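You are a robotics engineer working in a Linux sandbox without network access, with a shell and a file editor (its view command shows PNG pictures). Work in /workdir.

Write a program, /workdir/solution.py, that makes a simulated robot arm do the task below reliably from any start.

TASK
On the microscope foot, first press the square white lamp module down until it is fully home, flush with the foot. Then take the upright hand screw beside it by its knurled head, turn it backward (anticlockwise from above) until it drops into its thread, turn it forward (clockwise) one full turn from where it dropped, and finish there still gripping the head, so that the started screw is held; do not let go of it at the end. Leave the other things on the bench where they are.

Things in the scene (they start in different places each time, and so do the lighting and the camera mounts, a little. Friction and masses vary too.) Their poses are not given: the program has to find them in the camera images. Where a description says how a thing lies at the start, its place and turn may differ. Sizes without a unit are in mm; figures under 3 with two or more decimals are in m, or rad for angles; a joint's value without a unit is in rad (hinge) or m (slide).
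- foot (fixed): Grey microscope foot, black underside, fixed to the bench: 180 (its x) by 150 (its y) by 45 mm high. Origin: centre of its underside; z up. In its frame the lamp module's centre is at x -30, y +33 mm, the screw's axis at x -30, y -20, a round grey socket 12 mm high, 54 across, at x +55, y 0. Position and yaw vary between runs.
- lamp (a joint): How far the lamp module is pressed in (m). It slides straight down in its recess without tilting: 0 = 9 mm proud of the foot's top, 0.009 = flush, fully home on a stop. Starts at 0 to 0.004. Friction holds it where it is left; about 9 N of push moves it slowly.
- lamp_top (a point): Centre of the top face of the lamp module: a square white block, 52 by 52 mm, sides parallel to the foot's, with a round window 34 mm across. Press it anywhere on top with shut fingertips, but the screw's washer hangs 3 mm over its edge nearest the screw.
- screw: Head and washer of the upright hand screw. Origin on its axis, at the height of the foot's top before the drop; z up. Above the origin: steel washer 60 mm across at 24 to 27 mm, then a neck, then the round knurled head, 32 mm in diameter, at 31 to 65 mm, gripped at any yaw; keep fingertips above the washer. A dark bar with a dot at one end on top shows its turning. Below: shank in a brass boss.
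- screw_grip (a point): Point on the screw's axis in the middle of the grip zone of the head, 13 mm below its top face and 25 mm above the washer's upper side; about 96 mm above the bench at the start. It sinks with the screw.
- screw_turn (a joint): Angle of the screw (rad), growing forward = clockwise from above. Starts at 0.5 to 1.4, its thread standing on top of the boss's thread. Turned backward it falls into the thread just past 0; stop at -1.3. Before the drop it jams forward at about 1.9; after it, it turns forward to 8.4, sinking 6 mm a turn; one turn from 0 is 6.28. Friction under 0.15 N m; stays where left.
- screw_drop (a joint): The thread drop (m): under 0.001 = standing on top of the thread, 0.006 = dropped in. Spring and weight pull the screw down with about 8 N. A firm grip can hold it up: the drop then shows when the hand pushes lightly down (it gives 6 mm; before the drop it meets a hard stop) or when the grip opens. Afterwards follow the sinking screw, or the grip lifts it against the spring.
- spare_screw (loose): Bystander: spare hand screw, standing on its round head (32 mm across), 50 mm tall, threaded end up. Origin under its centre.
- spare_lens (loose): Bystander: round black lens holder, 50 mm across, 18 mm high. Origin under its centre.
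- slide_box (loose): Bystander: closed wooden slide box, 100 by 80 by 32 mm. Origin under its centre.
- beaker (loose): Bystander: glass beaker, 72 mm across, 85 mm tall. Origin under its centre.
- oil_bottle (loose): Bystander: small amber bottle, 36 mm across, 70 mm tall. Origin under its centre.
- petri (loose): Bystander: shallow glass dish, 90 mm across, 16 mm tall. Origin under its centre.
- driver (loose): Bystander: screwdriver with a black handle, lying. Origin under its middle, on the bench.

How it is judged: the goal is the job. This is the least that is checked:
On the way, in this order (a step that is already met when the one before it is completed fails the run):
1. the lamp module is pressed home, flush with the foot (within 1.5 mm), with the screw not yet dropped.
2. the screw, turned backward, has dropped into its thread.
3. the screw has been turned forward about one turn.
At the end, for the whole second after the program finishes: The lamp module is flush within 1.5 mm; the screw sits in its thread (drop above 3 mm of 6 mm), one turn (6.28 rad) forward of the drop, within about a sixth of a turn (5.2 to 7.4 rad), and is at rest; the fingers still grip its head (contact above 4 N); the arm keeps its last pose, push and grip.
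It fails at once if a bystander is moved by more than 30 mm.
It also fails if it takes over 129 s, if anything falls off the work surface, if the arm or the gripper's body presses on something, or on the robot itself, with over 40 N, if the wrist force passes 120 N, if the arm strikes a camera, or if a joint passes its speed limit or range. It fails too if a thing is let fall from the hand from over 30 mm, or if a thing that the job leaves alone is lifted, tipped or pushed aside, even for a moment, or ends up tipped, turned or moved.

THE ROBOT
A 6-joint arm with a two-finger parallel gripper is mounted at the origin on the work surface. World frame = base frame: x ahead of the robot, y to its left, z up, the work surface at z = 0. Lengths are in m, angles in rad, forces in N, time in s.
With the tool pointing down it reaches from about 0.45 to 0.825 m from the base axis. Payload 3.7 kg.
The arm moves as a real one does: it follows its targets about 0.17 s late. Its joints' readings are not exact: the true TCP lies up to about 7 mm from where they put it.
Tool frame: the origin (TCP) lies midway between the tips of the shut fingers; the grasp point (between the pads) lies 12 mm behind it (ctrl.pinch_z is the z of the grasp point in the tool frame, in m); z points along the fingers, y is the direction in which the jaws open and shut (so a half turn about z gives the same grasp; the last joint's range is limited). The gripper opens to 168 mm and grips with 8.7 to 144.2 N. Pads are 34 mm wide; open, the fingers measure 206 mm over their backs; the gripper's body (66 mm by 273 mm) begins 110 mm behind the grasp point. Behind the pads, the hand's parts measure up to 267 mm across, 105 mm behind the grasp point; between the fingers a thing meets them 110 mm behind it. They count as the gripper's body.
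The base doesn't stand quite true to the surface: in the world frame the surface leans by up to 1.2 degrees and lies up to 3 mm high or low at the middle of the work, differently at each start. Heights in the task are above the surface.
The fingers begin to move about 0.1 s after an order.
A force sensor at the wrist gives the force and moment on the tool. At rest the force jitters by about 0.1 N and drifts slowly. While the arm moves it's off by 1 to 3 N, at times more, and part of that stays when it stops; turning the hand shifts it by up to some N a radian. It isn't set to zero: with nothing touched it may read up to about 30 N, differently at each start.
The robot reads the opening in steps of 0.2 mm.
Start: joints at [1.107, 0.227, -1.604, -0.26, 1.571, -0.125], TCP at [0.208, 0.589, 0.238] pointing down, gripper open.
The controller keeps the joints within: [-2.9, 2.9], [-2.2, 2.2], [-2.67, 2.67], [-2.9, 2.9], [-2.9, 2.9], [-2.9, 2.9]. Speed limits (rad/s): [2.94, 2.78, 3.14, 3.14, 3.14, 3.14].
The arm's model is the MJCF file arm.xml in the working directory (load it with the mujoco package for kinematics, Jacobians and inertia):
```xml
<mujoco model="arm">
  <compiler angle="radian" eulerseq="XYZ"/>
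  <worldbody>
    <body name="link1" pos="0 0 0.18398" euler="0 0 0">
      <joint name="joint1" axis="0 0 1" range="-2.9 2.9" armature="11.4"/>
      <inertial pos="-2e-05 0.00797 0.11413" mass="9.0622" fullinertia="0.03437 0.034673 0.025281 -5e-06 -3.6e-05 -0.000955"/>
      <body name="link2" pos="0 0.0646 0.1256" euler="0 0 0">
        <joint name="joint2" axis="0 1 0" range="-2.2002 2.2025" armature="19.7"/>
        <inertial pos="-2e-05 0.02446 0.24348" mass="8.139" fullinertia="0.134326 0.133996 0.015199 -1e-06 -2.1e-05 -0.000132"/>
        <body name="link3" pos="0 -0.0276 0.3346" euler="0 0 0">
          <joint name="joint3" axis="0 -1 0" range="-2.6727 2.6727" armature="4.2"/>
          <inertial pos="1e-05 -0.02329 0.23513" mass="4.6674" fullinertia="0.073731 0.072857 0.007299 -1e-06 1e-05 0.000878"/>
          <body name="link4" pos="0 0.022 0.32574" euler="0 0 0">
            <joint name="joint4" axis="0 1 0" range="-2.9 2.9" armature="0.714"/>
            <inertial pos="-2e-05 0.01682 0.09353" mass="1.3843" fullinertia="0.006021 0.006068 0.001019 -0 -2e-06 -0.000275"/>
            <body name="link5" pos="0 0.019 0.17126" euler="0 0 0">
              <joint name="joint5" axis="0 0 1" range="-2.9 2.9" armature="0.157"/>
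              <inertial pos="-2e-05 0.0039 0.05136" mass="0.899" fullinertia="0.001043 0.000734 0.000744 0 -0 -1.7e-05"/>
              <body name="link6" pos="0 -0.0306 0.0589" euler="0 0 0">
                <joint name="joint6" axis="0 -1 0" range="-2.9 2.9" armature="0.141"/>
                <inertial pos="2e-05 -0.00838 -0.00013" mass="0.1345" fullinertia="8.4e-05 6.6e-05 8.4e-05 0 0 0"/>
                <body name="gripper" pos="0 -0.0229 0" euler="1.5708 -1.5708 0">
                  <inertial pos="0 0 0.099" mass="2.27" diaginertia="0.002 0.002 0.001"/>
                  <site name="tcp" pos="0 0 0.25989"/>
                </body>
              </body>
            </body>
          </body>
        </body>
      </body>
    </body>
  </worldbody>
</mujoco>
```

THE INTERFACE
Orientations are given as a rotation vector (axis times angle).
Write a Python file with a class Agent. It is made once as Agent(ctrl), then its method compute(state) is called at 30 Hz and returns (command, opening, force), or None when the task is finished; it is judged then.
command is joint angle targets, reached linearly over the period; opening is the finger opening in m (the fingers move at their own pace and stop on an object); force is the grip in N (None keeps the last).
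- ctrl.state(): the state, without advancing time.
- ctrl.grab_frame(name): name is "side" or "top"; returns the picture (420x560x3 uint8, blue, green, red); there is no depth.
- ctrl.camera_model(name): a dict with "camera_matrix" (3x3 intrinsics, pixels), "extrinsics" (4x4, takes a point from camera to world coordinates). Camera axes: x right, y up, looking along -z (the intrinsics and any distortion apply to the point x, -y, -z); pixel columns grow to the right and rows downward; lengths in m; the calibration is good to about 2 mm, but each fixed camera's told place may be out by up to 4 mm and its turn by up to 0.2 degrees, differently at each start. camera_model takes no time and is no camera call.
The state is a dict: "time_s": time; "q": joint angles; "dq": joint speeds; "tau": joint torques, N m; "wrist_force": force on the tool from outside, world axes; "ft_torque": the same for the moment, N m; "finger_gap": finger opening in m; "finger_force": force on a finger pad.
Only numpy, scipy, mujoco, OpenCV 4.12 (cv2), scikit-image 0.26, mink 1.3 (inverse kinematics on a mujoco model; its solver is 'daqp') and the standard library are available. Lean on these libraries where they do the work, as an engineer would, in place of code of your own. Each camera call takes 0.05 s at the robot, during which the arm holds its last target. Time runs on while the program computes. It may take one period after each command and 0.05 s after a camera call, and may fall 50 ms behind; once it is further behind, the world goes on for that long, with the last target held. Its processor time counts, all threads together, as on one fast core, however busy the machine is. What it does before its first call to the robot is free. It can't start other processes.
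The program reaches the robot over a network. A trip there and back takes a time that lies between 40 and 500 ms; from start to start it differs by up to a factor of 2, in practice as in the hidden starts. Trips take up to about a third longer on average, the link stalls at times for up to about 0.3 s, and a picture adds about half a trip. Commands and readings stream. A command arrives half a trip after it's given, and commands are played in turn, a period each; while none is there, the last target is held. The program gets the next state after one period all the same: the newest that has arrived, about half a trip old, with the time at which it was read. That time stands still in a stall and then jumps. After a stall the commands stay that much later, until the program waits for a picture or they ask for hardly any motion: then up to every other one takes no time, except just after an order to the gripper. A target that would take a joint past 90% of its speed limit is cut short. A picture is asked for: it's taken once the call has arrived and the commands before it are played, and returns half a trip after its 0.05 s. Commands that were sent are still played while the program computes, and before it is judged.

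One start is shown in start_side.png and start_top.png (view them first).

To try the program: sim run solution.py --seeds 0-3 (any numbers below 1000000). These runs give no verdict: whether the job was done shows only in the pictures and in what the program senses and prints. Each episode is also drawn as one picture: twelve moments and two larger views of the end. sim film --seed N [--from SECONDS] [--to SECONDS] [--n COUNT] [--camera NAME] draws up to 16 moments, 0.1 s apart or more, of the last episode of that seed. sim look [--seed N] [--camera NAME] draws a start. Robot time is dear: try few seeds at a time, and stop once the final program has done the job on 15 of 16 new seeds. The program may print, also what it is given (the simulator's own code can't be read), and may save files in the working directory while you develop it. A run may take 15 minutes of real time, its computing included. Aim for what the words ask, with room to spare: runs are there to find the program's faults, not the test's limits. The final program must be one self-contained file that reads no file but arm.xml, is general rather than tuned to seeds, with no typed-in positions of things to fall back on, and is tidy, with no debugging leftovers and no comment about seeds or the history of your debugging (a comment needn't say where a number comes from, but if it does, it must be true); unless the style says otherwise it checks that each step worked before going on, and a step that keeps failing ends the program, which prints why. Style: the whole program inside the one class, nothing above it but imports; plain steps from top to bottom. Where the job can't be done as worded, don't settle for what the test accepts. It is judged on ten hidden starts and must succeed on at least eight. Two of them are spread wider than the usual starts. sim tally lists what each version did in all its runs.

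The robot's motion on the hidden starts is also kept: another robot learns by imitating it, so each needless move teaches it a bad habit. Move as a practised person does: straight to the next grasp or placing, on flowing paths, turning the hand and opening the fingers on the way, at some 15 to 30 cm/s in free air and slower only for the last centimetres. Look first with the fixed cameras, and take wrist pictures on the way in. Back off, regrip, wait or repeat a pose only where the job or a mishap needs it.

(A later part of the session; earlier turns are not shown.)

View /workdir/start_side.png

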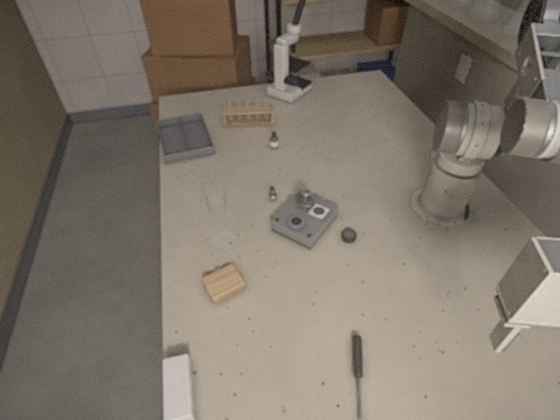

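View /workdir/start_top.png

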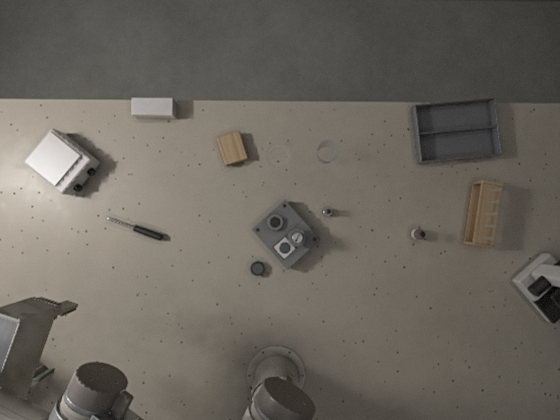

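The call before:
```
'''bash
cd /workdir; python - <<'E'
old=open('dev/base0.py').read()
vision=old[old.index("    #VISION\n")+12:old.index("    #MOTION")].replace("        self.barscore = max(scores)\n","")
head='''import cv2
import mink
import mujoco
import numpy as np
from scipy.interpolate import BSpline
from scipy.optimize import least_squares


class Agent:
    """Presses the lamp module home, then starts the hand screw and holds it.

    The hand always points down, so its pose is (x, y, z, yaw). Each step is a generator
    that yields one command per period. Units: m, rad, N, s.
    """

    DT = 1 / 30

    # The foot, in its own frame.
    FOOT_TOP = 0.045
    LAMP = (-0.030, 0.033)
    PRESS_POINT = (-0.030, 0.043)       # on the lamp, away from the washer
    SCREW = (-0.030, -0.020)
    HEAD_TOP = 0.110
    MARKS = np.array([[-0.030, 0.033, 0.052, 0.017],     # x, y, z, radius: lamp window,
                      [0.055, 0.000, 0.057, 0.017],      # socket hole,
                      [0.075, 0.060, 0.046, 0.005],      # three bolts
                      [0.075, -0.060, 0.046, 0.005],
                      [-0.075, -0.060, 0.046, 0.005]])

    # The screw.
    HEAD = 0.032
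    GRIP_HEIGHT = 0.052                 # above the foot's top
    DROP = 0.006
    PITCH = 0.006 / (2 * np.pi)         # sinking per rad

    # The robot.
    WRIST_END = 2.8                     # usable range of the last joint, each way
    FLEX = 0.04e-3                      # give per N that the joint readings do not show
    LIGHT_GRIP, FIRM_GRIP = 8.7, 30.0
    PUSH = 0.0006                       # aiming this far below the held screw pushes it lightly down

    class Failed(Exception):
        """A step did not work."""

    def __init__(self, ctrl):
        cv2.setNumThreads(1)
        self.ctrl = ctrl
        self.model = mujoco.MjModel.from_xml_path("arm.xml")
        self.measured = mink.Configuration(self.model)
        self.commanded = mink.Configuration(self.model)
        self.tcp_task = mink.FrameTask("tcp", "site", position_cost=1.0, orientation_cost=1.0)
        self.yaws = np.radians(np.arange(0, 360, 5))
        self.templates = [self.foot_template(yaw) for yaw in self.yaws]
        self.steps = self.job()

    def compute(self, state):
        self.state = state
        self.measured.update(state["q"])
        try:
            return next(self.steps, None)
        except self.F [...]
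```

```text
seed 0: ran (28.98 s, 0.4 s of it while the program computed)
  peaks (forces smoothed over 0.04 s; joint_speed as a share of its limit): {'wrist_N': 57.43, 'joint_speed': 0.69}
  printed:
    [ WARN:0@33.318] global loadsave.cpp:1063 imwrite_ Unsupported depth image for selected encoder is fallbacked to CV_8U.
    top err -0.9
    bar 1.32 drop at -0.08 reversed at -0.33
    Done: the lamp is home, and the screw is started one turn and held.
    t 22.4 axis err [-5.5 -2.7] peakF {'reach_lam': 2, 'press_lam': 24, 'reach_scr': 57, 'take_head': 3, 'turn_back': 55, 'turn_forw': 30, 'regrip': 19, 'check_hel': 9}
    end F [-4.1  3.1  9. ] gap 0.031652 pad 30.0 sink -0.13
    FINAL angle 6.33 score 0.95
    log 0.528_-0.113 yaw 5.91
seed 0 drawn, picture: /workdir/pics/film_19_0.png
1 run
4.00 reach_lam [ 526.8  -14.4  136.5] [ 529.0  157.4  186.9] q6 0.09 0.04 F [  -0.9    0.8    0.0] Mz -0.05 g 0.4 0.0 s 0.0 [   0.0    0.0    0.0]
4.17 reach_lam [ 520.9  -43.4  115.4] [ 534.3  107.9  177.2] q6 0.10 0.05 F [   0.2   -1.1    0.4] Mz -0.03 g 0.4 0.0 s 0.0 [   0.0    0.0    0.0]
4.31 reach_lam [ 517.2  -58.2   92.2] [ 535.2   70.3  168.2] q6 0.11 0.06 F [  -0.1    0.9   -1.0] Mz -0.02 g 0.4 0.0 s 0.0 [   0.0    0.0    0.0]
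4.43 reach_lam [ 516.2  -61.7   73.6] [ 534.1   35.5  158.9] q6 0.11 0.08 F [  -0.5    0.0    0.1] Mz -0.01 g 0.4 0.0 s 0.0 [   0.0    0.0    0.0]
4.57 reach_lam [ 516.2  -61.9   63.4] [ 530.5   -0.3  145.5] q6 0.11 0.09 F [   0.8   -0.3   -0.1] Mz 0.01 g 0.4 0.0 s 0.0 [   0.0    0.0    0.0]
4.67 press_lam [ 516.2  -62.0   61.4] [ 526.2  -27.1  131.0] q6 0.11 0.09 F [  -0.6   -2.2    0.3] Mz 0.01 g 0.4 0.0 s 0.0 [   0.0    0.0    0.0]
4.84 press_lam [ 516.2  -62.0   60.4] [ 519.9  -54.7  103.2] q6 0.11 0.10 F [  -0.5   -0.4   -0.3] Mz 0.03 g 0.4 0.0 s 0.0 [   0.0    0.0    0.0]
4.97 press_lam [ 516.2  -62.0   59.5] [ 516.9  -62.0   82.8] q6 0.11 0.11 F [  -0.0    0.5   -0.3] Mz 0.04 g 0.4 0.0 s 0.0 [   0.0    0.0    0.0]
5.11 press_lam [ 516.2  -62.0   58.6] [ 515.4  -63.2   67.1] q6 0.11 0.11 F [  -1.0    0.7   -0.8] Mz 0.02 g 0.4 0.0 s 0.0 [   0.0    0.0    0.0]
5.20 press_lam [ 516.2  -62.0   57.6] [ 515.3  -63.1   62.8] q6 0.11 0.11 F [   0.1    0.2    0.1] Mz 0.03 g 0.4 0.0 s 0.0 [   0.0    0.0    0.0]
5.38 press_lam [ 516.2  -62.0   56.7] [ 516.9  -62.9   62.2] q6 0.11 0.11 F [   0.1    0.7    0.9] Mz 0.04 g 0.4 0.0 s 0.0 [   0.0    0.0    0.0]
5.50 press_lam [ 516.2  -62.0   55.9] [ 516.9  -62.4   61.1] q6 0.11 0.11 F [  -0.2   -0.1    0.1] Mz 0.03 g 0.4 0.0 s 0.0 [   0.0    0.0    0.0]
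5.62 press_lam [ 516.2  -62.0   55.2] [ 516.5  -62.1   59.4] q6 0.11 0.11 F [  -0.1    0.3   -0.1] Mz 0.04 g 0.4 0.0 s 0.0 [   0.0    0.0    0.0]
5.76 press_lam [ 516.2  -62.0   54.3] [ 516.2  -62.0   58.1] q6 0.11 0.11 F [   0.3   -0.2   -0.1] Mz 0.03 g 0.4 0.0 s 0.0 [   0.0    0.0    0.0]
5.90 press_lam [ 516.2  -62.0   53.4] [ 516.2  -62.0   57.1] q6 0.11 0.11 F [   0.0   -0.2    0.2] Mz 0.03 g 0.4 0.0 s 0.0 [   0.0    0.0    0.0]
6.03 press_lam [ 516.2  -62.0   52.4] [ 516.2  -61.9   56.2] q6 0.11 0.11 F [   0.0    0.1   -0.1] Mz 0.02 g 0.4 0.0 s 0.0 [   0.0    0.0    0.0]
6.17 press_lam [ 516.2  -62.0   51.5] [ 516.2  -62.0   55.6] q6 0.11 0.11 F [  -0.2    0.0    0.1] Mz 0.04 g 0.4 0.0 s 0.0 [   0.0    0.0    0.0]
6.31 press_lam [ 516.2  -62.0   50.6] [ 516.2  -62.0   54.7] q6 0.11 0.11 F [  -0.2   -0.1   -0.2] Mz 0.03 g 0.4 0.0 s 0.0 [   0.0    0.0    0.0]
6.42 press_lam [ 516.2  -62.0   49.6] [ 516.1  -61.9   53.7] q6 0.11 0.11 F [  -0.2   -0.0   -0.2] Mz 0.03 g 0.4 0.0 s 0.0 [   0.0    0.0    0.0]
6.57 press_lam [ 516.2  -62.0   48.7] [ 516.1  -61.9   52.7] q6 0.11 0.11 F [  -0.2   -0.2   -0.1] Mz 0.02 g 0.4 0.0 s 0.0 [   0.0    0.0    0.0]
6.69 press_lam [ 516.2  -62.0   47.8] [ 516.2  -61.9   51.9] q6 0.11 0.11 F [   0.2    0.2    0.2] Mz 0.03 g 0.4 0.0 s 0.0 [   0.0    0.0    0.0]
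6.83 press_lam [ 516.2  -62.0   46.8] [ 516.1  -61.9   50.9] q6 0.11 0.11 F [  -0.3    0.1   -0.0] Mz 0.03 g 0.4 0.0 s 0.0 [   0.0    0.0    0.0]
6.96 press_lam [ 516.2  -62.0   46.0] [ 516.2  -62.0   50.2] q6 0.11 0.11 F [  -4.1    1.1    5.9] Mz 0.06 g 0.4 3.0 s 0.0 [   0.0    0.0    0.0]
7.10 press_lam [ 516.2  -62.0   45.7] [ 516.2  -62.0   49.3] q6 0.11 0.11 F [  -4.1    1.7    6.1] Mz 0.05 g 0.4 3.1 s 0.0 [   0.0    0.0    0.0]
7.24 press_lam [ 516.2  -62.0   45.6] [ 516.2  -61.9   48.3] q6 0.11 0.11 F [  -3.8    1.1    5.6] Mz 0.06 g 0.4 3.1 s 0.0 [   0.0    0.0    0.0]
7.35 press_lam [ 516.2  -62.0   45.6] [ 516.2  -61.9   47.5] q6 0.11 0.11 F [  -3.7    1.1    6.1] Mz 0.06 g 0.4 3.1 s 0.0 [   0.0    0.0    0.0]
7.50 press_lam [ 516.2  -62.0   45.5] [ 516.2  -61.9   46.5] q6 0.11 0.11 F [  -3.4    1.0    5.8] Mz 0.04 g 0.4 3.0 s 0.0 [   0.0    0.0    0.0]
7.63 press_lam [ 516.2  -62.0   45.0] [ 516.2  -61.9   45.9] q6 0.11 0.11 F [  -3.1    1.4    5.7] Mz 0.04 g 0.4 3.0 s 0.0 [   0.0    0.0    0.0]
7.77 press_lam [ 516.2  -62.0   44.7] [ 516.2  -61.9   45.8] q6 0.11 0.11 F [  -3.1    1.6    5.5] Mz 0.05 g 0.4 2.9 s 0.0 [   0.0    0.0    0.0]
7.91 press_lam [ 516.2  -62.0   44.6] [ 516.2  -61.9   45.7] q6 0.11 0.11 F [  -3.3    1.6    5.4] Mz 0.05 g 0.4 2.9 s 0.0 [   0.0    0.0    0.0]
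8.03 press_lam [ 516.2  -62.0   44.5] [ 516.2  -61.9   45.7] q6 0.11 0.11 F [  -3.8    1.6    5.6] Mz 0.05 g 0.4 3.0 s 0.0 [   0.0    0.0    0.0]
8.12 press_lam [ 516.2  -62.0   44.3] [ 516.2  -61.9   45.5] q6 0.11 0.11 F [  -3.7    2.0    5.8] Mz 0.05 g 0.4 3.0 s 0.0 [   0.0    0.0    0.0]
8.31 press_lam [ 516.2  -62.0   44.0] [ 516.2  -61.9   44.9] q6 0.11 0.11 F [  -3.6    1.7    5.9] Mz 0.05 g 0.4 3.0 s 0.0 [   0.0    0.0    0.0]
8.43 press_lam [ 516.2  -62.0   43.7] [ 516.2  -61.9   44.7] q6 0.11 0.11 F [  -3.4    1.7    5.7] Mz 0.05 g 0.4 2.9 s 0.0 [   0.0    0.0    0.0]
8.56 press_lam [ 516.2  -62.0   43.5] [ 516.2  -61.9   44.6] q6 0.11 0.11 F [  -3.5    1.9    6.0] Mz 0.05 g 0.4 2.9 s 0.0 [   0.0    0.0    0.0]
8.71 press_lam [ 516.2  -62.0   43.4] [ 516.2  -61.9   44.5] q6 0.11 0.11 F [  -3.9    0.9    5.9] Mz 0.06 g 0.4 3.0 s 0.0 [   0.0    0.0    0.0]
8.83 press_lam [ 516.2  -62.0   43.2] [ 516.2  -61.9   44.2] q6 0.11 0.11 F [  -4.0    1.2    5.8] Mz 0.05 g 0.4 3.0 s 0.0 [   0.0    0.0    0.0]
8.97 press_lam [ 516.2  -62.0   42.9] [ 516.3  -61.9   43.9] q6 0.11 0.11 F [  -7.4    1.5   11.2] Mz 0.10 g 0.4 5.7 s 0.0 [   0.0    0.0    0.0]
9.10 press_lam [ 516.2  -62.0   42.7] [ 516.3  -61.9   43.9] q6 0.11 0.11 F [ -11.3    2.7   15.9] Mz 0.17 g 0.4 8.0 s 0.0 [   0.0    0.0    0.0]
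9.23 reach_scr [ 516.2  -62.0   43.2] [ 516.3  -61.9   43.8] q6 0.11 0.11 F [ -16.3    2.8   22.4] Mz 0.25 g 0.4 11.2 s 0.0 [   0.0    0.0    0.0]
9.33 reach_scr [ 516.2  -62.0   51.0] [ 516.3  -61.9   43.8] q6 0.11 0.11 F [ -20.4    3.1   27.8] Mz 0.32 g 0.4 13.9 s 0.0 [   0.0    0.0    0.0]
9.45 reach_scr [ 516.1  -62.0   67.7] [ 516.4  -61.9   43.8] q6 0.11 0.11 F [ -27.2    4.4   36.7] Mz 0.38 g 0.4 18.4 s 0.0 [   0.0    0.0    0.0]
9.61 reach_scr [ 516.0  -62.4   89.0] [ 516.4  -61.9   43.7] q6 0.10 0.11 F [ -33.7    5.6   45.6] Mz 0.44 g 0.4 22.8 s 0.0 [   0.0    0.0    0.0]
9.76 reach_scr [ 515.4  -64.3  110.2] [ 516.4  -61.9   43.8] q6 0.08 0.11 F [ -27.1    4.0   38.8] Mz 0.37 g 0.4 19.4 s 0.0 [   0.0    0.0    0.0]
9.90 reach_scr [ 511.9  -74.5  127.9] [ 514.1  -61.3   45.2] q6 -0.05 0.11 F [  -0.8    0.3   -2.3] Mz 0.02 g 0.4 0.0 s 0.0 [   0.0    0.0    0.0]
10.04 reach_scr [ 504.7  -93.6  133.1] [ 514.0  -61.2   58.6] q6 -0.28 0.11 F [   0.1    0.8   -1.8] Mz 0.02 g 0.4 0.0 s 0.0 [   0.0    0.0    0.0]
10.18 reach_scr [ 496.6 -112.6  128.8] [ 515.2  -61.6   79.7] q6 -0.53 0.10 F [  -0.1    0.7   -0.5] Mz 0.03 g 0.4 0.0 s 0.0 [   0.0    0.0    0.0]
10.28 reach_scr [ 493.2 -120.1  110.1] [ 515.6  -62.3   96.3] q6 -0.62 0.09 F [  -0.7   -0.5   -0.2] Mz 0.02 g 3.1 0.0 s 0.0 [   0.0    0.0    0.0]
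10.43 reach_scr [ 493.0 -120.5   93.0] [ 514.0  -68.8  120.3] q6 -0.63 0.00 F [   1.3    1.8    0.9] Mz -0.01 g 24.9 0.0 s 0.0 [   0.0    0.0    0.0]
10.56 reach_scr [ 493.0 -120.5   84.8] [ 509.5  -83.3  131.5] q6 -0.63 -0.18 F [   1.0    0.5    0.7] Mz -0.03 g 44.4 0.0 s 0.0 [   0.0    0.0    0.0]
10.69 take_head [ 493.0 -120.5   84.0] [ 502.5 -102.8  132.9] q6 -0.63 -0.40 F [   0.8   -0.6    1.9] Mz -0.04 g 64.8 0.0 s 0.0 [   0.0    0.0    0.0]
10.83 take_head [ 493.0 -120.5   84.0] [ 497.0 -117.7  121.6] q6 -0.63 -0.57 F [  -0.4   -0.4   -0.6] Mz -0.04 g 69.7 0.0 s 0.0 [   0.0    0.0    0.0]
10.94 take_head [ 493.0 -120.5   84.0] [ 494.4 -120.2  105.3] q6 -0.63 -0.61 F [   0.5    0.5   -1.5] Mz -0.06 g 70.1 0.0 s 0.0 [   0.0    0.0    0.0]
11.11 take_head [ 493.0 -120.5   84.0] [ 492.4 -119.8   87.4] q6 -0.63 -0.63 F [  -0.2    0.4   -1.2] Mz -0.07 g 70.1 0.0 s 0.0 [   0.0    0.0    0.0]
11.24 take_head [ 493.0 -120.5   84.0] [ 492.9 -120.0   84.5] q6 -0.63 -0.63 F [   0.2    0.5    0.1] Mz -0.07 g 63.7 0.0 s 0.0 [   0.0    0.0    0.0]
11.37 take_head [ 493.0 -120.5   84.0] [ 493.6 -120.5   85.1] q6 -0.63 -0.63 F [  -0.1    0.1    0.4] Mz -0.07 g 45.5 0.0 s 0.0 [   0.0    0.0    0.0]
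11.51 turn_back [ 493.4 -121.2   84.3] [ 493.5 -121.4   85.2] q6 -0.63 -0.63 F [   3.1   -3.5   -3.5] Mz -0.03 g 31.8 8.5 s 0.0 [ 493.4 -121.6    0.2]
11.63 turn_back [ 493.6 -121.6   84.6] [ 493.5 -121.4   85.2] q6 -0.68 -0.63 F [   2.9   -4.0   -1.3] Mz -0.01 g 31.8 8.7 s -0.0 [ 493.4 -121.6    0.2]
11.78 turn_back [ 493.6 -121.5   84.7] [ 493.5 -121.4   85.1] q6 -0.78 -0.63 F [   2.9   -4.1    1.4] Mz -0.02 g 31.8 8.7 s -0.0 [ 493.4 -121.6    0.2]
11.88 turn_back [ 493.6 -121.5   84.8] [ 493.6 -121.3   85.0] q6 -0.93 -0.63 F [   2.4   -4.5    4.0] Mz -0.01 g 31.8 8.7 s -0.0 [ 493.4 -121.6    0.2]
11.99 turn_back [ 493.6 -121.5   84.9] [ 493.6 -121.3   84.9] q6 -1.09 -0.63 F [   2.5   -3.9    6.8] Mz -0.06 g 31.7 30.0 s -0.1 [ 493.4 -121.6    0.2]
12.16 turn_back [ 493.6 -121.3   85.1] [ 493.8 -121.3   84.9] q6 -1.25 -0.67 F [  -0.9   -0.1    9.1] Mz -0.20 g 31.7 30.0 s -0.1 [ 493.3 -121.6    0.4]
12.29 turn_back [ 492.9 -120.3   85.3] [ 493.9 -120.9   84.9] q6 -1.41 -0.74 F [  -3.9    2.8   13.4] Mz -0.26 g 31.7 30.0 s -0.2 [ 492.0 -121.9    1.8]
12.44 turn_back [ 491.0 -118.1   85.4] [ 493.9 -120.2   84.7] q6 -1.57 -0.88 F [ -11.5    9.4   24.2] Mz -0.39 g 31.7 30.0 s -0.3 [ 489.1 -122.5    4.8]
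12.53 turn_back [ 489.4 -116.9   85.6] [ 494.0 -119.6   84.7] q6 -1.72 -0.98 F [ -16.1   14.7   33.0] Mz -0.57 g 31.7 30.1 s -0.6 [ 488.0 -122.8    6.1]
12.71 turn_back [ 488.6 -116.4   85.7] [ 494.1 -118.5   84.9] q6 -1.85 -1.19 F [ -24.3   19.3   39.9] Mz -0.60 g 31.7 30.3 s -0.8 [ 487.9 -122.8    6.4]
12.83 turn_back [ 488.2 -116.1   85.8] [ 494.1 -117.4   85.1] q6 -1.93 -1.34 F [ -27.7   23.4   41.8] Mz -0.70 g 31.7 30.5 s -1.0 [ 488.1 -122.7    6.5]
12.97 turn_back [ 487.8 -115.7   85.8] [ 492.5 -115.9   85.2] q6 -2.00 -1.50 F [ -17.4   14.3   31.5] Mz -0.72 g 31.7 30.2 s -0.5 [ 488.1 -122.5    6.9]
13.08 turn_back [ 487.5 -115.4   85.9] [ 491.1 -115.5   85.5] q6 -2.04 -1.63 F [ -10.1   10.0   21.8] Mz -0.56 g 31.7 30.1 s -0.3 [ 488.0 -122.5    7.1]
13.22 turn_back [ 487.2 -115.2   85.9] [ 489.7 -115.1   85.6] q6 -2.07 -1.78 F [  -8.5    6.8   16.1] Mz -0.40 g 31.7 30.0 s -0.0 [ 488.0 -122.5    7.3]
13.38 turn_back [ 486.9 -115.1   85.9] [ 488.8 -114.9   85.5] q6 -2.10 -1.90 F [ -11.7    8.2   19.4] Mz -0.45 g 31.7 30.1 s 0.0 [ 487.9 -122.5    7.5]
13.47 turn_back [ 486.6 -115.0   85.6] [ 488.2 -114.9   85.4] q6 -2.12 -1.95 F [  -9.9    5.1   15.5] Mz -0.26 g 31.7 30.0 s 0.3 [ 487.8 -122.5    7.5]
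13.63 turn_back [ 486.4 -115.0   85.4] [ 487.6 -114.8   85.4] q6 -2.15 -2.02 F [  -7.9    3.3   10.8] Mz -0.27 g 31.7 30.0 s 0.6 [ 487.8 -122.5    7.6]
13.78 turn_back [ 486.1 -114.9   85.3] [ 487.2 -114.7   85.4] q6 -2.18 -2.06 F [  -5.7    2.0    9.9] Mz -0.26 g 31.7 30.0 s 0.7 [ 487.8 -122.4    7.7]
13.90 turn_back [ 485.9 -114.9   85.2] [ 486.9 -114.6   85.3] q6 -2.20 -2.08 F [  -5.8    1.7    9.3] Mz -0.30 g 31.7 30.0 s 0.8 [ 487.8 -122.4    7.7]
14.03 turn_back [ 485.7 -114.9   85.3] [ 486.7 -114.6   85.3] q6 -2.23 -2.11 F [  -7.1    2.4   11.8] Mz -0.34 g 31.7 30.0 s 0.8 [ 487.7 -122.4    7.8]
14.17 turn_back [ 485.4 -114.9   85.3] [ 486.5 -114.7   85.2] q6 -2.26 -2.14 F [  -8.0    2.4   13.8] Mz -0.35 g 31.7 30.0 s 0.8 [ 487.7 -122.4    7.8]
14.30 turn_back [ 485.3 -115.0   83.6] [ 486.0 -114.5   84.7] q6 -2.28 -2.16 F [   3.2   -1.8   -6.6] Mz -0.16 g 31.7 29.9 s -3.8 [ 487.7 -122.4    7.8]
14.44 turn_back [ 485.2 -114.9   80.2] [ 485.6 -114.3   84.4] q6 -2.28 -2.19 F [   5.1   -3.5   -7.9] Mz -0.12 g 31.7 29.9 s -3.5 [ 487.7 -122.4    7.9]
14.57 turn_back [ 485.2 -114.8   80.1] [ 485.4 -114.3   84.3] q6 -2.28 -2.22 F [   5.2   -4.2   -7.5] Mz -0.16 g 31.7 29.9 s -3.3 [ 487.7 -122.3    7.9]
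14.69 turn_back [ 485.2 -114.8   80.1] [ 485.2 -114.4   84.3] q6 -2.28 -2.24 F [   5.0   -4.2   -7.9] Mz -0.17 g 31.7 29.9 s -3.3 [ 487.7 -122.3    7.9]
14.80 turn_back [ 485.2 -114.7   80.1] [ 485.1 -114.5   84.1] q6 -2.28 -2.26 F [   3.0   -4.1   -7.2] Mz -0.18 g 31.7 29.9 s -3.2 [ 487.6 -122.3    8.0]
14.97 turn_forw [ 485.2 -114.7   80.1] [ 484.9 -114.5   81.3] q6 -2.27 -2.28 F [   2.7   -3.0   -7.5] Mz -0.17 g 31.7 29.9 s -0.3 [ 487.6 -122.3    8.0]
15.10 turn_forw [ 485.6 -114.6   80.0] [ 485.5 -115.2   80.6] q6 -2.22 -2.28 F [  -7.6    0.5   14.3] Mz -0.26 g 31.7 30.0 s -0.5 [ 487.6 -122.3    8.0]
15.24 turn_forw [ 486.5 -114.6   79.9] [ 485.5 -115.2   80.6] q6 -2.10 -2.28 F [  -8.4    0.6   13.6] Mz -0.27 g 31.7 30.0 s -0.5 [ 487.6 -122.4    7.9]
15.36 turn_forw [ 487.9 -114.6   79.7] [ 485.5 -115.2   80.6] q6 -1.92 -2.28 F [  -8.5    0.3   13.7] Mz -0.28 g 31.7 30.0 s -0.5 [ 487.6 -122.4    7.9]
15.51 turn_forw [ 489.7 -114.9   79.5] [ 485.5 -115.2   80.6] q6 -1.69 -2.27 F [  -7.7    0.5   13.0] Mz -0.18 g 31.7 30.0 s -0.5 [ 487.6 -122.5    7.8]
15.63 turn_forw [ 491.4 -115.7   79.3] [ 485.7 -115.1   80.6] q6 -1.45 -2.22 F [  -3.0    1.3   12.8] Mz -0.14 g 31.7 30.0 s -0.5 [ 487.6 -122.5    7.8]
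15.75 turn_forw [ 492.9 -116.8   79.1] [ 486.4 -114.9   80.5] q6 -1.21 -2.13 F [  -1.9    1.0   11.7] Mz -0.14 g 31.7 30.0 s -0.4 [ 487.6 -122.5    7.8]
15.90 turn_forw [ 494.2 -118.2   78.8] [ 487.9 -114.9   80.4] q6 -0.97 -1.96 F [  -1.9    1.8   11.7] Mz -0.14 g 31.7 30.0 s -0.5 [ 487.7 -122.5    7.8]
16.04 turn_forw [ 495.1 -120.0   78.6] [ 489.6 -115.1   80.2] q6 -0.73 -1.74 F [  -0.1    0.5   10.7] Mz -0.13 g 31.7 30.0 s -0.5 [ 487.7 -122.6    7.8]
16.16 turn_forw [ 495.6 -121.9   78.4] [ 491.3 -115.6   80.1] q6 -0.50 -1.54 F [   0.5    0.8    9.5] Mz -0.13 g 31.7 30.0 s -0.5 [ 487.8 -122.7    7.9]
16.31 turn_forw [ 495.8 -123.9   78.2] [ 493.2 -116.6   79.9] q6 -0.26 -1.28 F [   2.3   -3.9    7.0] Mz -0.10 g 31.7 29.9 s -0.4 [ 487.8 -122.8    8.0]
16.40 turn_forw [ 495.5 -126.0   77.9] [ 494.1 -117.5   79.8] q6 -0.02 -1.13 F [   2.3   -5.0    5.8] Mz -0.06 g 31.7 29.9 s -0.4 [ 487.9 -123.0    8.2]
16.54 turn_forw [ 494.6 -127.9   77.7] [ 495.2 -119.3   79.6] q6 0.21 -0.88 F [   4.3   -4.7    3.9] Mz -0.03 g 31.7 29.9 s -0.4 [ 487.9 -123.1    8.2]
16.71 turn_forw [ 493.4 -129.5   77.5] [ 496.0 -121.8   79.3] q6 0.45 -0.59 F [   4.1   -4.6    5.0] Mz 0.00 g 31.7 29.9 s -0.4 [ 487.9 -123.2    8.3]
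16.82 turn_forw [ 491.7 -130.8   77.2] [ 496.2 -123.3   79.1] q6 0.68 -0.43 F [   3.8   -5.3    6.7] Mz 0.04 g 31.7 29.9 s -0.5 [ 487.9 -123.4    8.4]
16.96 turn_forw [ 489.8 -131.7   77.0] [ 496.0 -125.4   78.8] q6 0.92 -0.19 F [   1.5   -6.5    7.6] Mz 0.08 g 31.7 29.9 s -0.5 [ 487.9 -123.5    8.5]
17.10 turn_forw [ 487.7 -132.2   76.8] [ 495.4 -127.7   78.6] q6 1.16 0.06 F [  -0.4   -4.8    8.4] Mz 0.11 g 31.7 29.9 s -0.5 [ 487.8 -123.6    8.6]
17.23 turn_forw [ 485.6 -132.1   76.5] [ 494.5 -129.6   78.3] q6 1.40 0.30 F [  -5.0   -4.4   12.6] Mz 0.16 g 31.7 29.9 s -0.5 [ 487.7 -123.7    8.7]
17.38 turn_forw [ 483.5 -131.5   76.3] [ 492.9 -131.3   77.8] q6 1.64 0.55 F [ -10.6   -2.4   18.8] Mz 0.24 g 31.7 29.9 s -0.6 [ 487.7 -123.8    8.8]
17.50 turn_forw [ 481.7 -130.5   76.1] [ 491.1 -132.3   77.5] q6 1.88 0.77 F [ -12.9   -0.5   21.8] Mz 0.28 g 31.7 29.9 s -0.6 [ 487.6 -123.9    8.8]
17.64 turn_forw [ 480.2 -128.9   75.9] [ 488.9 -132.9   77.2] q6 2.12 1.02 F [ -11.5    2.3   21.2] Mz 0.31 g 31.7 30.0 s -0.5 [ 487.5 -123.9    8.9]
17.77 turn_forw [ 479.1 -127.1   75.6] [ 486.8 -132.7   76.8] q6 2.36 1.26 F [ -15.1    2.6   22.9] Mz 0.34 g 31.7 30.1 s -0.5 [ 487.4 -123.9    8.9]
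17.87 turn_forw [ 478.6 -125.3   75.4] [ 485.4 -132.3   76.6] q6 2.56 1.42 F [ -13.9    3.8   22.9] Mz 0.34 g 31.7 30.1 s -0.4 [ 487.4 -123.8    8.9]
18.02 turn_forw [ 478.5 -124.1   75.3] [ 483.3 -131.1   76.3] q6 2.69 1.69 F [ -14.9    4.3   21.5] Mz 0.32 g 31.7 30.1 s -0.3 [ 487.3 -123.8    8.9]
18.16 turn_forw [ 478.5 -123.4   75.2] [ 481.5 -129.7   76.1] q6 2.77 1.95 F [ -13.4    5.2   21.0] Mz 0.31 g 31.7 30.1 s -0.3 [ 487.3 -123.7    8.9]
18.28 turn_forw [ 478.5 -123.2   75.2] [ 480.4 -128.1   75.9] q6 2.78 2.18 F [  -9.5    5.2   19.0] Mz 0.25 g 31.7 30.1 s -0.2 [ 487.3 -123.6    8.8]
18.42 turn_forw [ 478.6 -123.2   75.2] [ 479.5 -126.3   75.7] q6 2.78 2.40 F [  -9.4    4.9   17.5] Mz 0.19 g 31.7 30.1 s -0.2 [ 487.4 -123.6    8.8]
18.55 regrip    [ 478.6 -123.2   75.2] [ 479.2 -124.8   75.6] q6 2.78 2.58 F [  -8.0    3.6   15.5] Mz 0.13 g 31.7 30.0 s -0.2 [ 487.4 -123.6    8.8]
18.68 regrip    [ 478.7 -123.2   75.2] [ 479.1 -123.8   75.5] q6 2.76 2.69 F [  -6.4    2.4   14.4] Mz 0.10 g 31.7 30.0 s -0.2 [ 487.4 -123.6    8.8]
18.84 regrip    [ 479.4 -123.2   75.3] [ 479.1 -123.2   75.5] q6 2.64 2.76 F [  -7.2    2.3   13.8] Mz 0.09 g 31.7 30.0 s -0.2 [ 487.4 -123.6    8.8]
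18.97 regrip    [ 480.8 -123.3   75.4] [ 479.0 -123.2   75.3] q6 2.41 2.77 F [  -0.8    0.2   -0.8] Mz 0.03 g 34.2 0.0 s 0.5 [ 487.4 -123.6    8.8]
19.08 regrip    [ 482.6 -123.4   75.5] [ 478.7 -123.1   75.1] q6 2.12 2.78 F [  -0.6   -0.4    0.1] Mz 0.04 g 44.6 0.0 s 0.7 [ 487.4 -123.6    8.8]
19.21 regrip    [ 484.3 -123.4   75.6] [ 478.7 -123.1   75.1] q6 1.83 2.77 F [  -0.6   -0.2    0.4] Mz 0.02 g 45.9 0.0 s 0.7 [ 487.4 -123.6    8.8]
19.37 regrip    [ 486.0 -123.5   75.7] [ 478.7 -122.9   75.0] q6 1.56 2.67 F [  -1.0   -0.5   -0.8] Mz 0.02 g 45.9 0.0 s 1.0 [ 487.4 -123.6    8.8]
19.50 regrip    [ 487.0 -123.6   75.8] [ 479.7 -122.9   75.1] q6 1.39 2.49 F [  -0.6   -0.1    0.3] Mz 0.06 g 45.9 0.0 s 1.1 [ 487.4 -123.6    8.8]
19.62 regrip    [ 487.4 -123.6   75.8] [ 481.1 -123.0   75.1] q6 1.33 2.26 F [  -0.2    0.0   -0.2] Mz 0.11 g 45.9 0.0 s 1.2 [ 487.4 -123.6    8.8]
19.77 regrip    [ 487.4 -123.6   75.8] [ 483.1 -123.0   75.2] q6 1.33 1.94 F [  -0.2   -0.9    0.5] Mz 0.15 g 45.9 0.0 s 1.4 [ 487.4 -123.6    8.8]
19.89 regrip    [ 487.4 -123.6   75.8] [ 484.6 -123.1   75.3] q6 1.33 1.68 F [  -0.6   -0.6    0.2] Mz 0.18 g 45.9 0.0 s 1.6 [ 487.4 -123.6    8.8]
20.02 regrip    [ 487.4 -123.6   75.8] [ 485.9 -123.1   75.3] q6 1.33 1.48 F [   0.2    0.1    0.1] Mz 0.20 g 45.9 0.0 s 1.8 [ 487.4 -123.6    8.8]
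20.16 regrip    [ 487.4 -123.6   75.8] [ 486.5 -123.2   75.4] q6 1.33 1.37 F [   0.2   -0.3    0.2] Mz 0.21 g 45.9 0.0 s 1.8 [ 487.4 -123.6    8.8]
20.31 regrip    [ 487.4 -123.6   75.8] [ 486.8 -123.3   75.5] q6 1.33 1.34 F [  -0.1    0.5   -0.1] Mz 0.17 g 34.0 0.0 s 1.7 [ 487.4 -123.6    8.8]
20.44 turn_forw [ 487.4 -123.5   75.0] [ 487.2 -123.4   75.7] q6 1.37 1.33 F [   2.2    0.2   -1.1] Mz 0.13 g 31.7 30.0 s 0.0 [ 487.3 -123.6   -0.0]
20.57 turn_forw [ 487.3 -123.5   74.9] [ 487.2 -123.4   75.7] q6 1.47 1.33 F [   1.1    0.4   -0.9] Mz 0.14 g 31.7 30.0 s 0.0 [ 487.3 -123.5   -0.1]
20.68 turn_forw [ 487.3 -123.5   74.8] [ 487.2 -123.4   75.7] q6 1.63 1.33 F [   1.0    0.5   -0.8] Mz 0.13 g 31.7 30.0 s 0.0 [ 487.3 -123.5   -0.1]
20.80 turn_forw [ 487.3 -123.5   74.6] [ 487.2 -123.4   75.7] q6 1.86 1.33 F [   0.8    0.7   -0.4] Mz 0.14 g 31.7 30.0 s 0.0 [ 487.3 -123.5   -0.1]
20.98 turn_forw [ 487.3 -123.5   74.3] [ 487.4 -123.6   75.4] q6 2.10 1.36 F [  -5.1    2.8   10.8] Mz 0.23 g 31.7 30.0 s -0.1 [ 487.3 -123.5   -0.1]
21.11 turn_forw [ 487.3 -123.5   74.1] [ 487.5 -123.5   75.3] q6 2.34 1.44 F [  -5.9    3.8   11.8] Mz 0.24 g 31.7 30.1 s -0.2 [ 487.3 -123.5   -0.1]
21.23 turn_forw [ 487.3 -123.5   73.9] [ 487.5 -123.5   75.2] q6 2.54 1.57 F [  -5.9    3.8   11.2] Mz 0.23 g 31.7 30.1 s -0.2 [ 487.2 -123.5   -0.1]
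21.36 turn_forw [ 487.3 -123.5   73.8] [ 487.5 -123.4   75.0] q6 2.68 1.76 F [  -7.6    5.6   11.9] Mz 0.23 g 31.7 30.1 s -0.2 [ 487.2 -123.5   -0.1]
21.48 turn_forw [ 487.3 -123.4   73.7] [ 487.6 -123.3   74.8] q6 2.77 1.96 F [  -7.2    5.4   10.5] Mz 0.20 g 31.7 30.1 s -0.2 [ 487.2 -123.4   -0.1]
21.63 turn_forw [ 487.4 -123.4   73.7] [ 487.8 -123.3   74.6] q6 2.79 2.24 F [  -5.7    6.0    7.7] Mz 0.15 g 31.7 30.1 s -0.1 [ 487.3 -123.4   -0.1]
21.76 turn_forw [ 487.4 -123.3   73.7] [ 487.9 -123.3   74.4] q6 2.79 2.45 F [  -4.8    6.1    7.3] Mz 0.14 g 31.7 30.0 s -0.1 [ 487.3 -123.3   -0.2]
21.90 check_hel [ 487.5 -123.3   73.7] [ 487.9 -123.3   74.3] q6 2.79 2.62 F [  -4.4    4.6    6.1] Mz 0.09 g 31.7 30.0 s -0.1 [ 487.3 -123.3   -0.2]
22.02 check_hel [ 487.6 -123.3   73.7] [ 487.9 -123.3   74.2] q6 2.79 2.72 F [  -3.7    4.2    4.7] Mz 0.08 g 31.7 30.0 s -0.1 [ 487.4 -123.3   -0.2]
22.14 check_hel [ 487.6 -123.3   73.7] [ 488.0 -123.4   74.2] q6 2.79 2.77 F [  -3.4    3.8    4.5] Mz 0.07 g 31.7 30.0 s -0.1 [ 487.4 -123.3   -0.3]
22.15 check_hel [ 487.7 -123.3   73.7] [ 488.0 -123.4   74.2] q6 2.79 2.77 F [  -3.9    3.8    4.2] Mz 0.06 g 31.7 30.0 s -0.0 [ 487.4 -123.3   -0.3]
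22.43 after     [ 487.7 -123.3   73.7] [ 488.0 -123.3   74.1] q6 2.79 2.78 F [  -3.8    3.6    7.1] Mz 0.07 g 31.7 30.0 s -0.1 [ 487.4 -123.3   -0.3]
22.54 after     [ 487.7 -123.3   73.7] [ 488.0 -123.3   74.1] q6 2.79 2.79 F [  -3.9    2.9    7.1] Mz 0.07 g 31.7 30.0 s -0.1 [ 487.4 -123.3   -0.3]
22.67 after     [ 487.7 -123.3   73.7] [ 488.0 -123.3   74.1] q6 2.79 2.79 F [  -4.3    2.8    7.5] Mz 0.07 g 31.7 30.0 s -0.1 [ 487.4 -123.3   -0.3]
22.82 after     [ 487.7 -123.3   73.7] [ 488.0 -123.3   74.1] q6 2.79 2.79 F [  -4.1    3.6    8.3] Mz 0.08 g 31.7 30.0 s -0.1 [ 487.4 -123.3   -0.3]
22.97 after     [ 487.7 -123.3   73.7] [ 488.0 -123.3   74.1] q6 2.79 2.79 F [  -4.3    2.8    8.6] Mz 0.06 g 31.7 30.0 s -0.1 [ 487.4 -123.3   -0.3]
23.09 after     [ 487.7 -123.3   73.7] [ 488.0 -123.3   74.1] q6 2.79 2.79 F [  -4.0    3.1    8.7] Mz 0.06 g 31.7 30.0 s -0.1 [ 487.4 -123.3   -0.3]
23.23 after     [ 487.7 -123.3   73.7] [ 488.0 -123.3   74.1] q6 2.79 2.79 F [  -4.2    2.9    8.9] Mz 0.07 g 31.7 30.0 s -0.1 [ 487.4 -123.3   -0.3]
23.37 after     [ 487.7 -123.3   73.7] [ 488.0 -123.3   74.1] q6 2.79 2.79 F [  -4.1    3.1    9.0] Mz 0.07 g 31.7 30.0 s -0.1 [ 487.4 -123.3   -0.3]
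23.47 after     [ 487.7 -123.3   73.7] [ 488.0 -123.3   74.1] q6 2.79 2.79 F [  -4.2    3.0    8.6] Mz 0.06 g 31.7 30.0 s -0.1 [ 487.4 -123.3   -0.3]
23.62 after     [ 487.7 -123.3   73.7] [ 488.0 -123.3   74.1] q6 2.79 2.79 F [  -4.1    2.9    8.6] Mz 0.06 g 31.7 30.0 s -0.1 [ 487.4 -123.3   -0.3]
23.77 after     [ 487.7 -123.3   74.2] [ 488.0 -123.3   74.1] q6 2.79 2.79 F [  -4.2    3.1    8.8] Mz 0.06 g 31.7 30.0 s -0.1 [ 487.4 -123.3   -0.3]
23.90 after     [ 487.7 -123.3   82.0] [ 487.9 -123.6   74.0] q6 2.79 2.79 F [  -0.9    1.5   -0.7] Mz 0.02 g 34.2 0.0 s 0.3 [ 487.4 -123.3   -0.3]
24.04 after     [ 487.6 -123.7   98.7] [ 487.8 -123.6   73.8] q6 2.79 2.79 F [  -0.6    1.1   -0.3] Mz 0.04 g 53.7 0.0 s 0.5 [ 487.4 -123.3   -0.3]
24.06 after     [ 486.7 -127.0  124.0] [ 487.8 -123.6   73.8] q6 2.78 2.79 F [  -0.4    0.9   -0.2] Mz 0.03 g 56.2 0.0 s 0.5 [ 487.4 -123.3   -0.3]
24.30 after     [ 482.9 -140.8  155.1] [ 487.6 -123.5   73.7] q6 2.77 2.79 F [   0.4    0.5    0.1] Mz 0.03 g 69.9 0.0 s 0.6 [ 487.4 -123.3   -0.3]
24.42 after     [ 472.8 -171.6  183.3] [ 486.2 -122.9   75.0] q6 2.75 2.79 F [  -1.0    0.7   -0.3] Mz 0.02 g 70.1 0.0 s -0.7 [ 487.4 -123.3   -0.3]
24.57 after     [ 456.7 -210.9  202.5] [ 487.7 -123.4   79.7] q6 2.72 2.79 F [   0.3    0.8    0.2] Mz 0.04 g 70.1 0.0 s -5.4 [ 487.4 -123.3   -0.3]
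24.71 after     [ 436.1 -250.7  215.3] [ 485.8 -122.6   85.5] q6 2.69 2.79 F [  -1.4    0.5   -2.3] Mz 0.02 g 70.1 0.0 s -11.1 [ 487.4 -123.3   -0.3]
24.84 after     [ 411.5 -289.3  224.5] [ 486.3 -123.5  104.9] q6 2.66 2.79 F [   1.2    1.6   -1.8] Mz 0.03 g 70.1 0.0 s -30.5 [ 487.4 -123.3   -0.3]
24.97 after     [ 383.3 -325.8  231.2] [ 485.7 -129.2  131.2] q6 2.63 2.78 F [  -1.0    2.9   -0.5] Mz 0.03 g 70.1 0.0 s -56.9 [ 487.4 -123.3   -0.3]
25.11 after     [ 352.3 -359.1  236.3] [ 481.2 -149.3  164.6] q6 2.60 2.77 F [   0.7    3.0   -0.4] Mz 0.03 g 70.1 0.0 s -90.3 [ 487.4 -123.3   -0.3]
25.20 after     [ 324.2 -384.6  239.6] [ 474.2 -171.6  183.5] q6 2.58 2.75 F [   1.0    1.0    2.8] Mz 0.02 g 70.1 0.0 s -109.4 [ 487.4 -123.3   -0.3]
25.37 after     [ 301.3 -402.8  241.6] [ 453.3 -220.1  206.6] q6 2.56 2.72 F [  -0.4    0.5    2.4] Mz 0.01 g 70.1 0.0 s -132.6 [ 487.4 -123.3   -0.3]
25.48 after     [ 284.7 -414.7  242.9] [ 435.8 -252.3  216.2] q6 2.55 2.69 F [   1.0    0.9   -0.2] Mz 0.01 g 70.1 0.0 s -142.1 [ 487.4 -123.3   -0.3]
25.62 after     [ 275.2 -421.1  243.5] [ 407.5 -295.4  226.0] q6 2.54 2.66 F [  -0.6   -0.5    0.4] Mz -0.01 g 70.1 0.0 s -152.0 [ 487.4 -123.3   -0.3]
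25.77 after     [ 272.8 -422.6  243.7] [ 376.7 -333.5  232.7] q6 2.54 2.63 F [   0.1    1.3    2.2] Mz -0.03 g 70.1 0.0 s -158.8 [ 487.4 -123.3   -0.3]
25.91 after     [ 272.8 -422.6  243.7] [ 344.6 -366.5  237.6] q6 2.54 2.60 F [  -0.4    0.2    1.2] Mz -0.04 g 70.1 0.0 s -163.7 [ 487.4 -123.3   -0.3]
26.02 after     [ 272.8 -422.6  243.7] [ 321.0 -387.4  240.1] q6 2.54 2.58 F [  -1.7   -0.6    0.3] Mz -0.05 g 70.1 0.0 s -166.3 [ 487.4 -123.3   -0.3]
```

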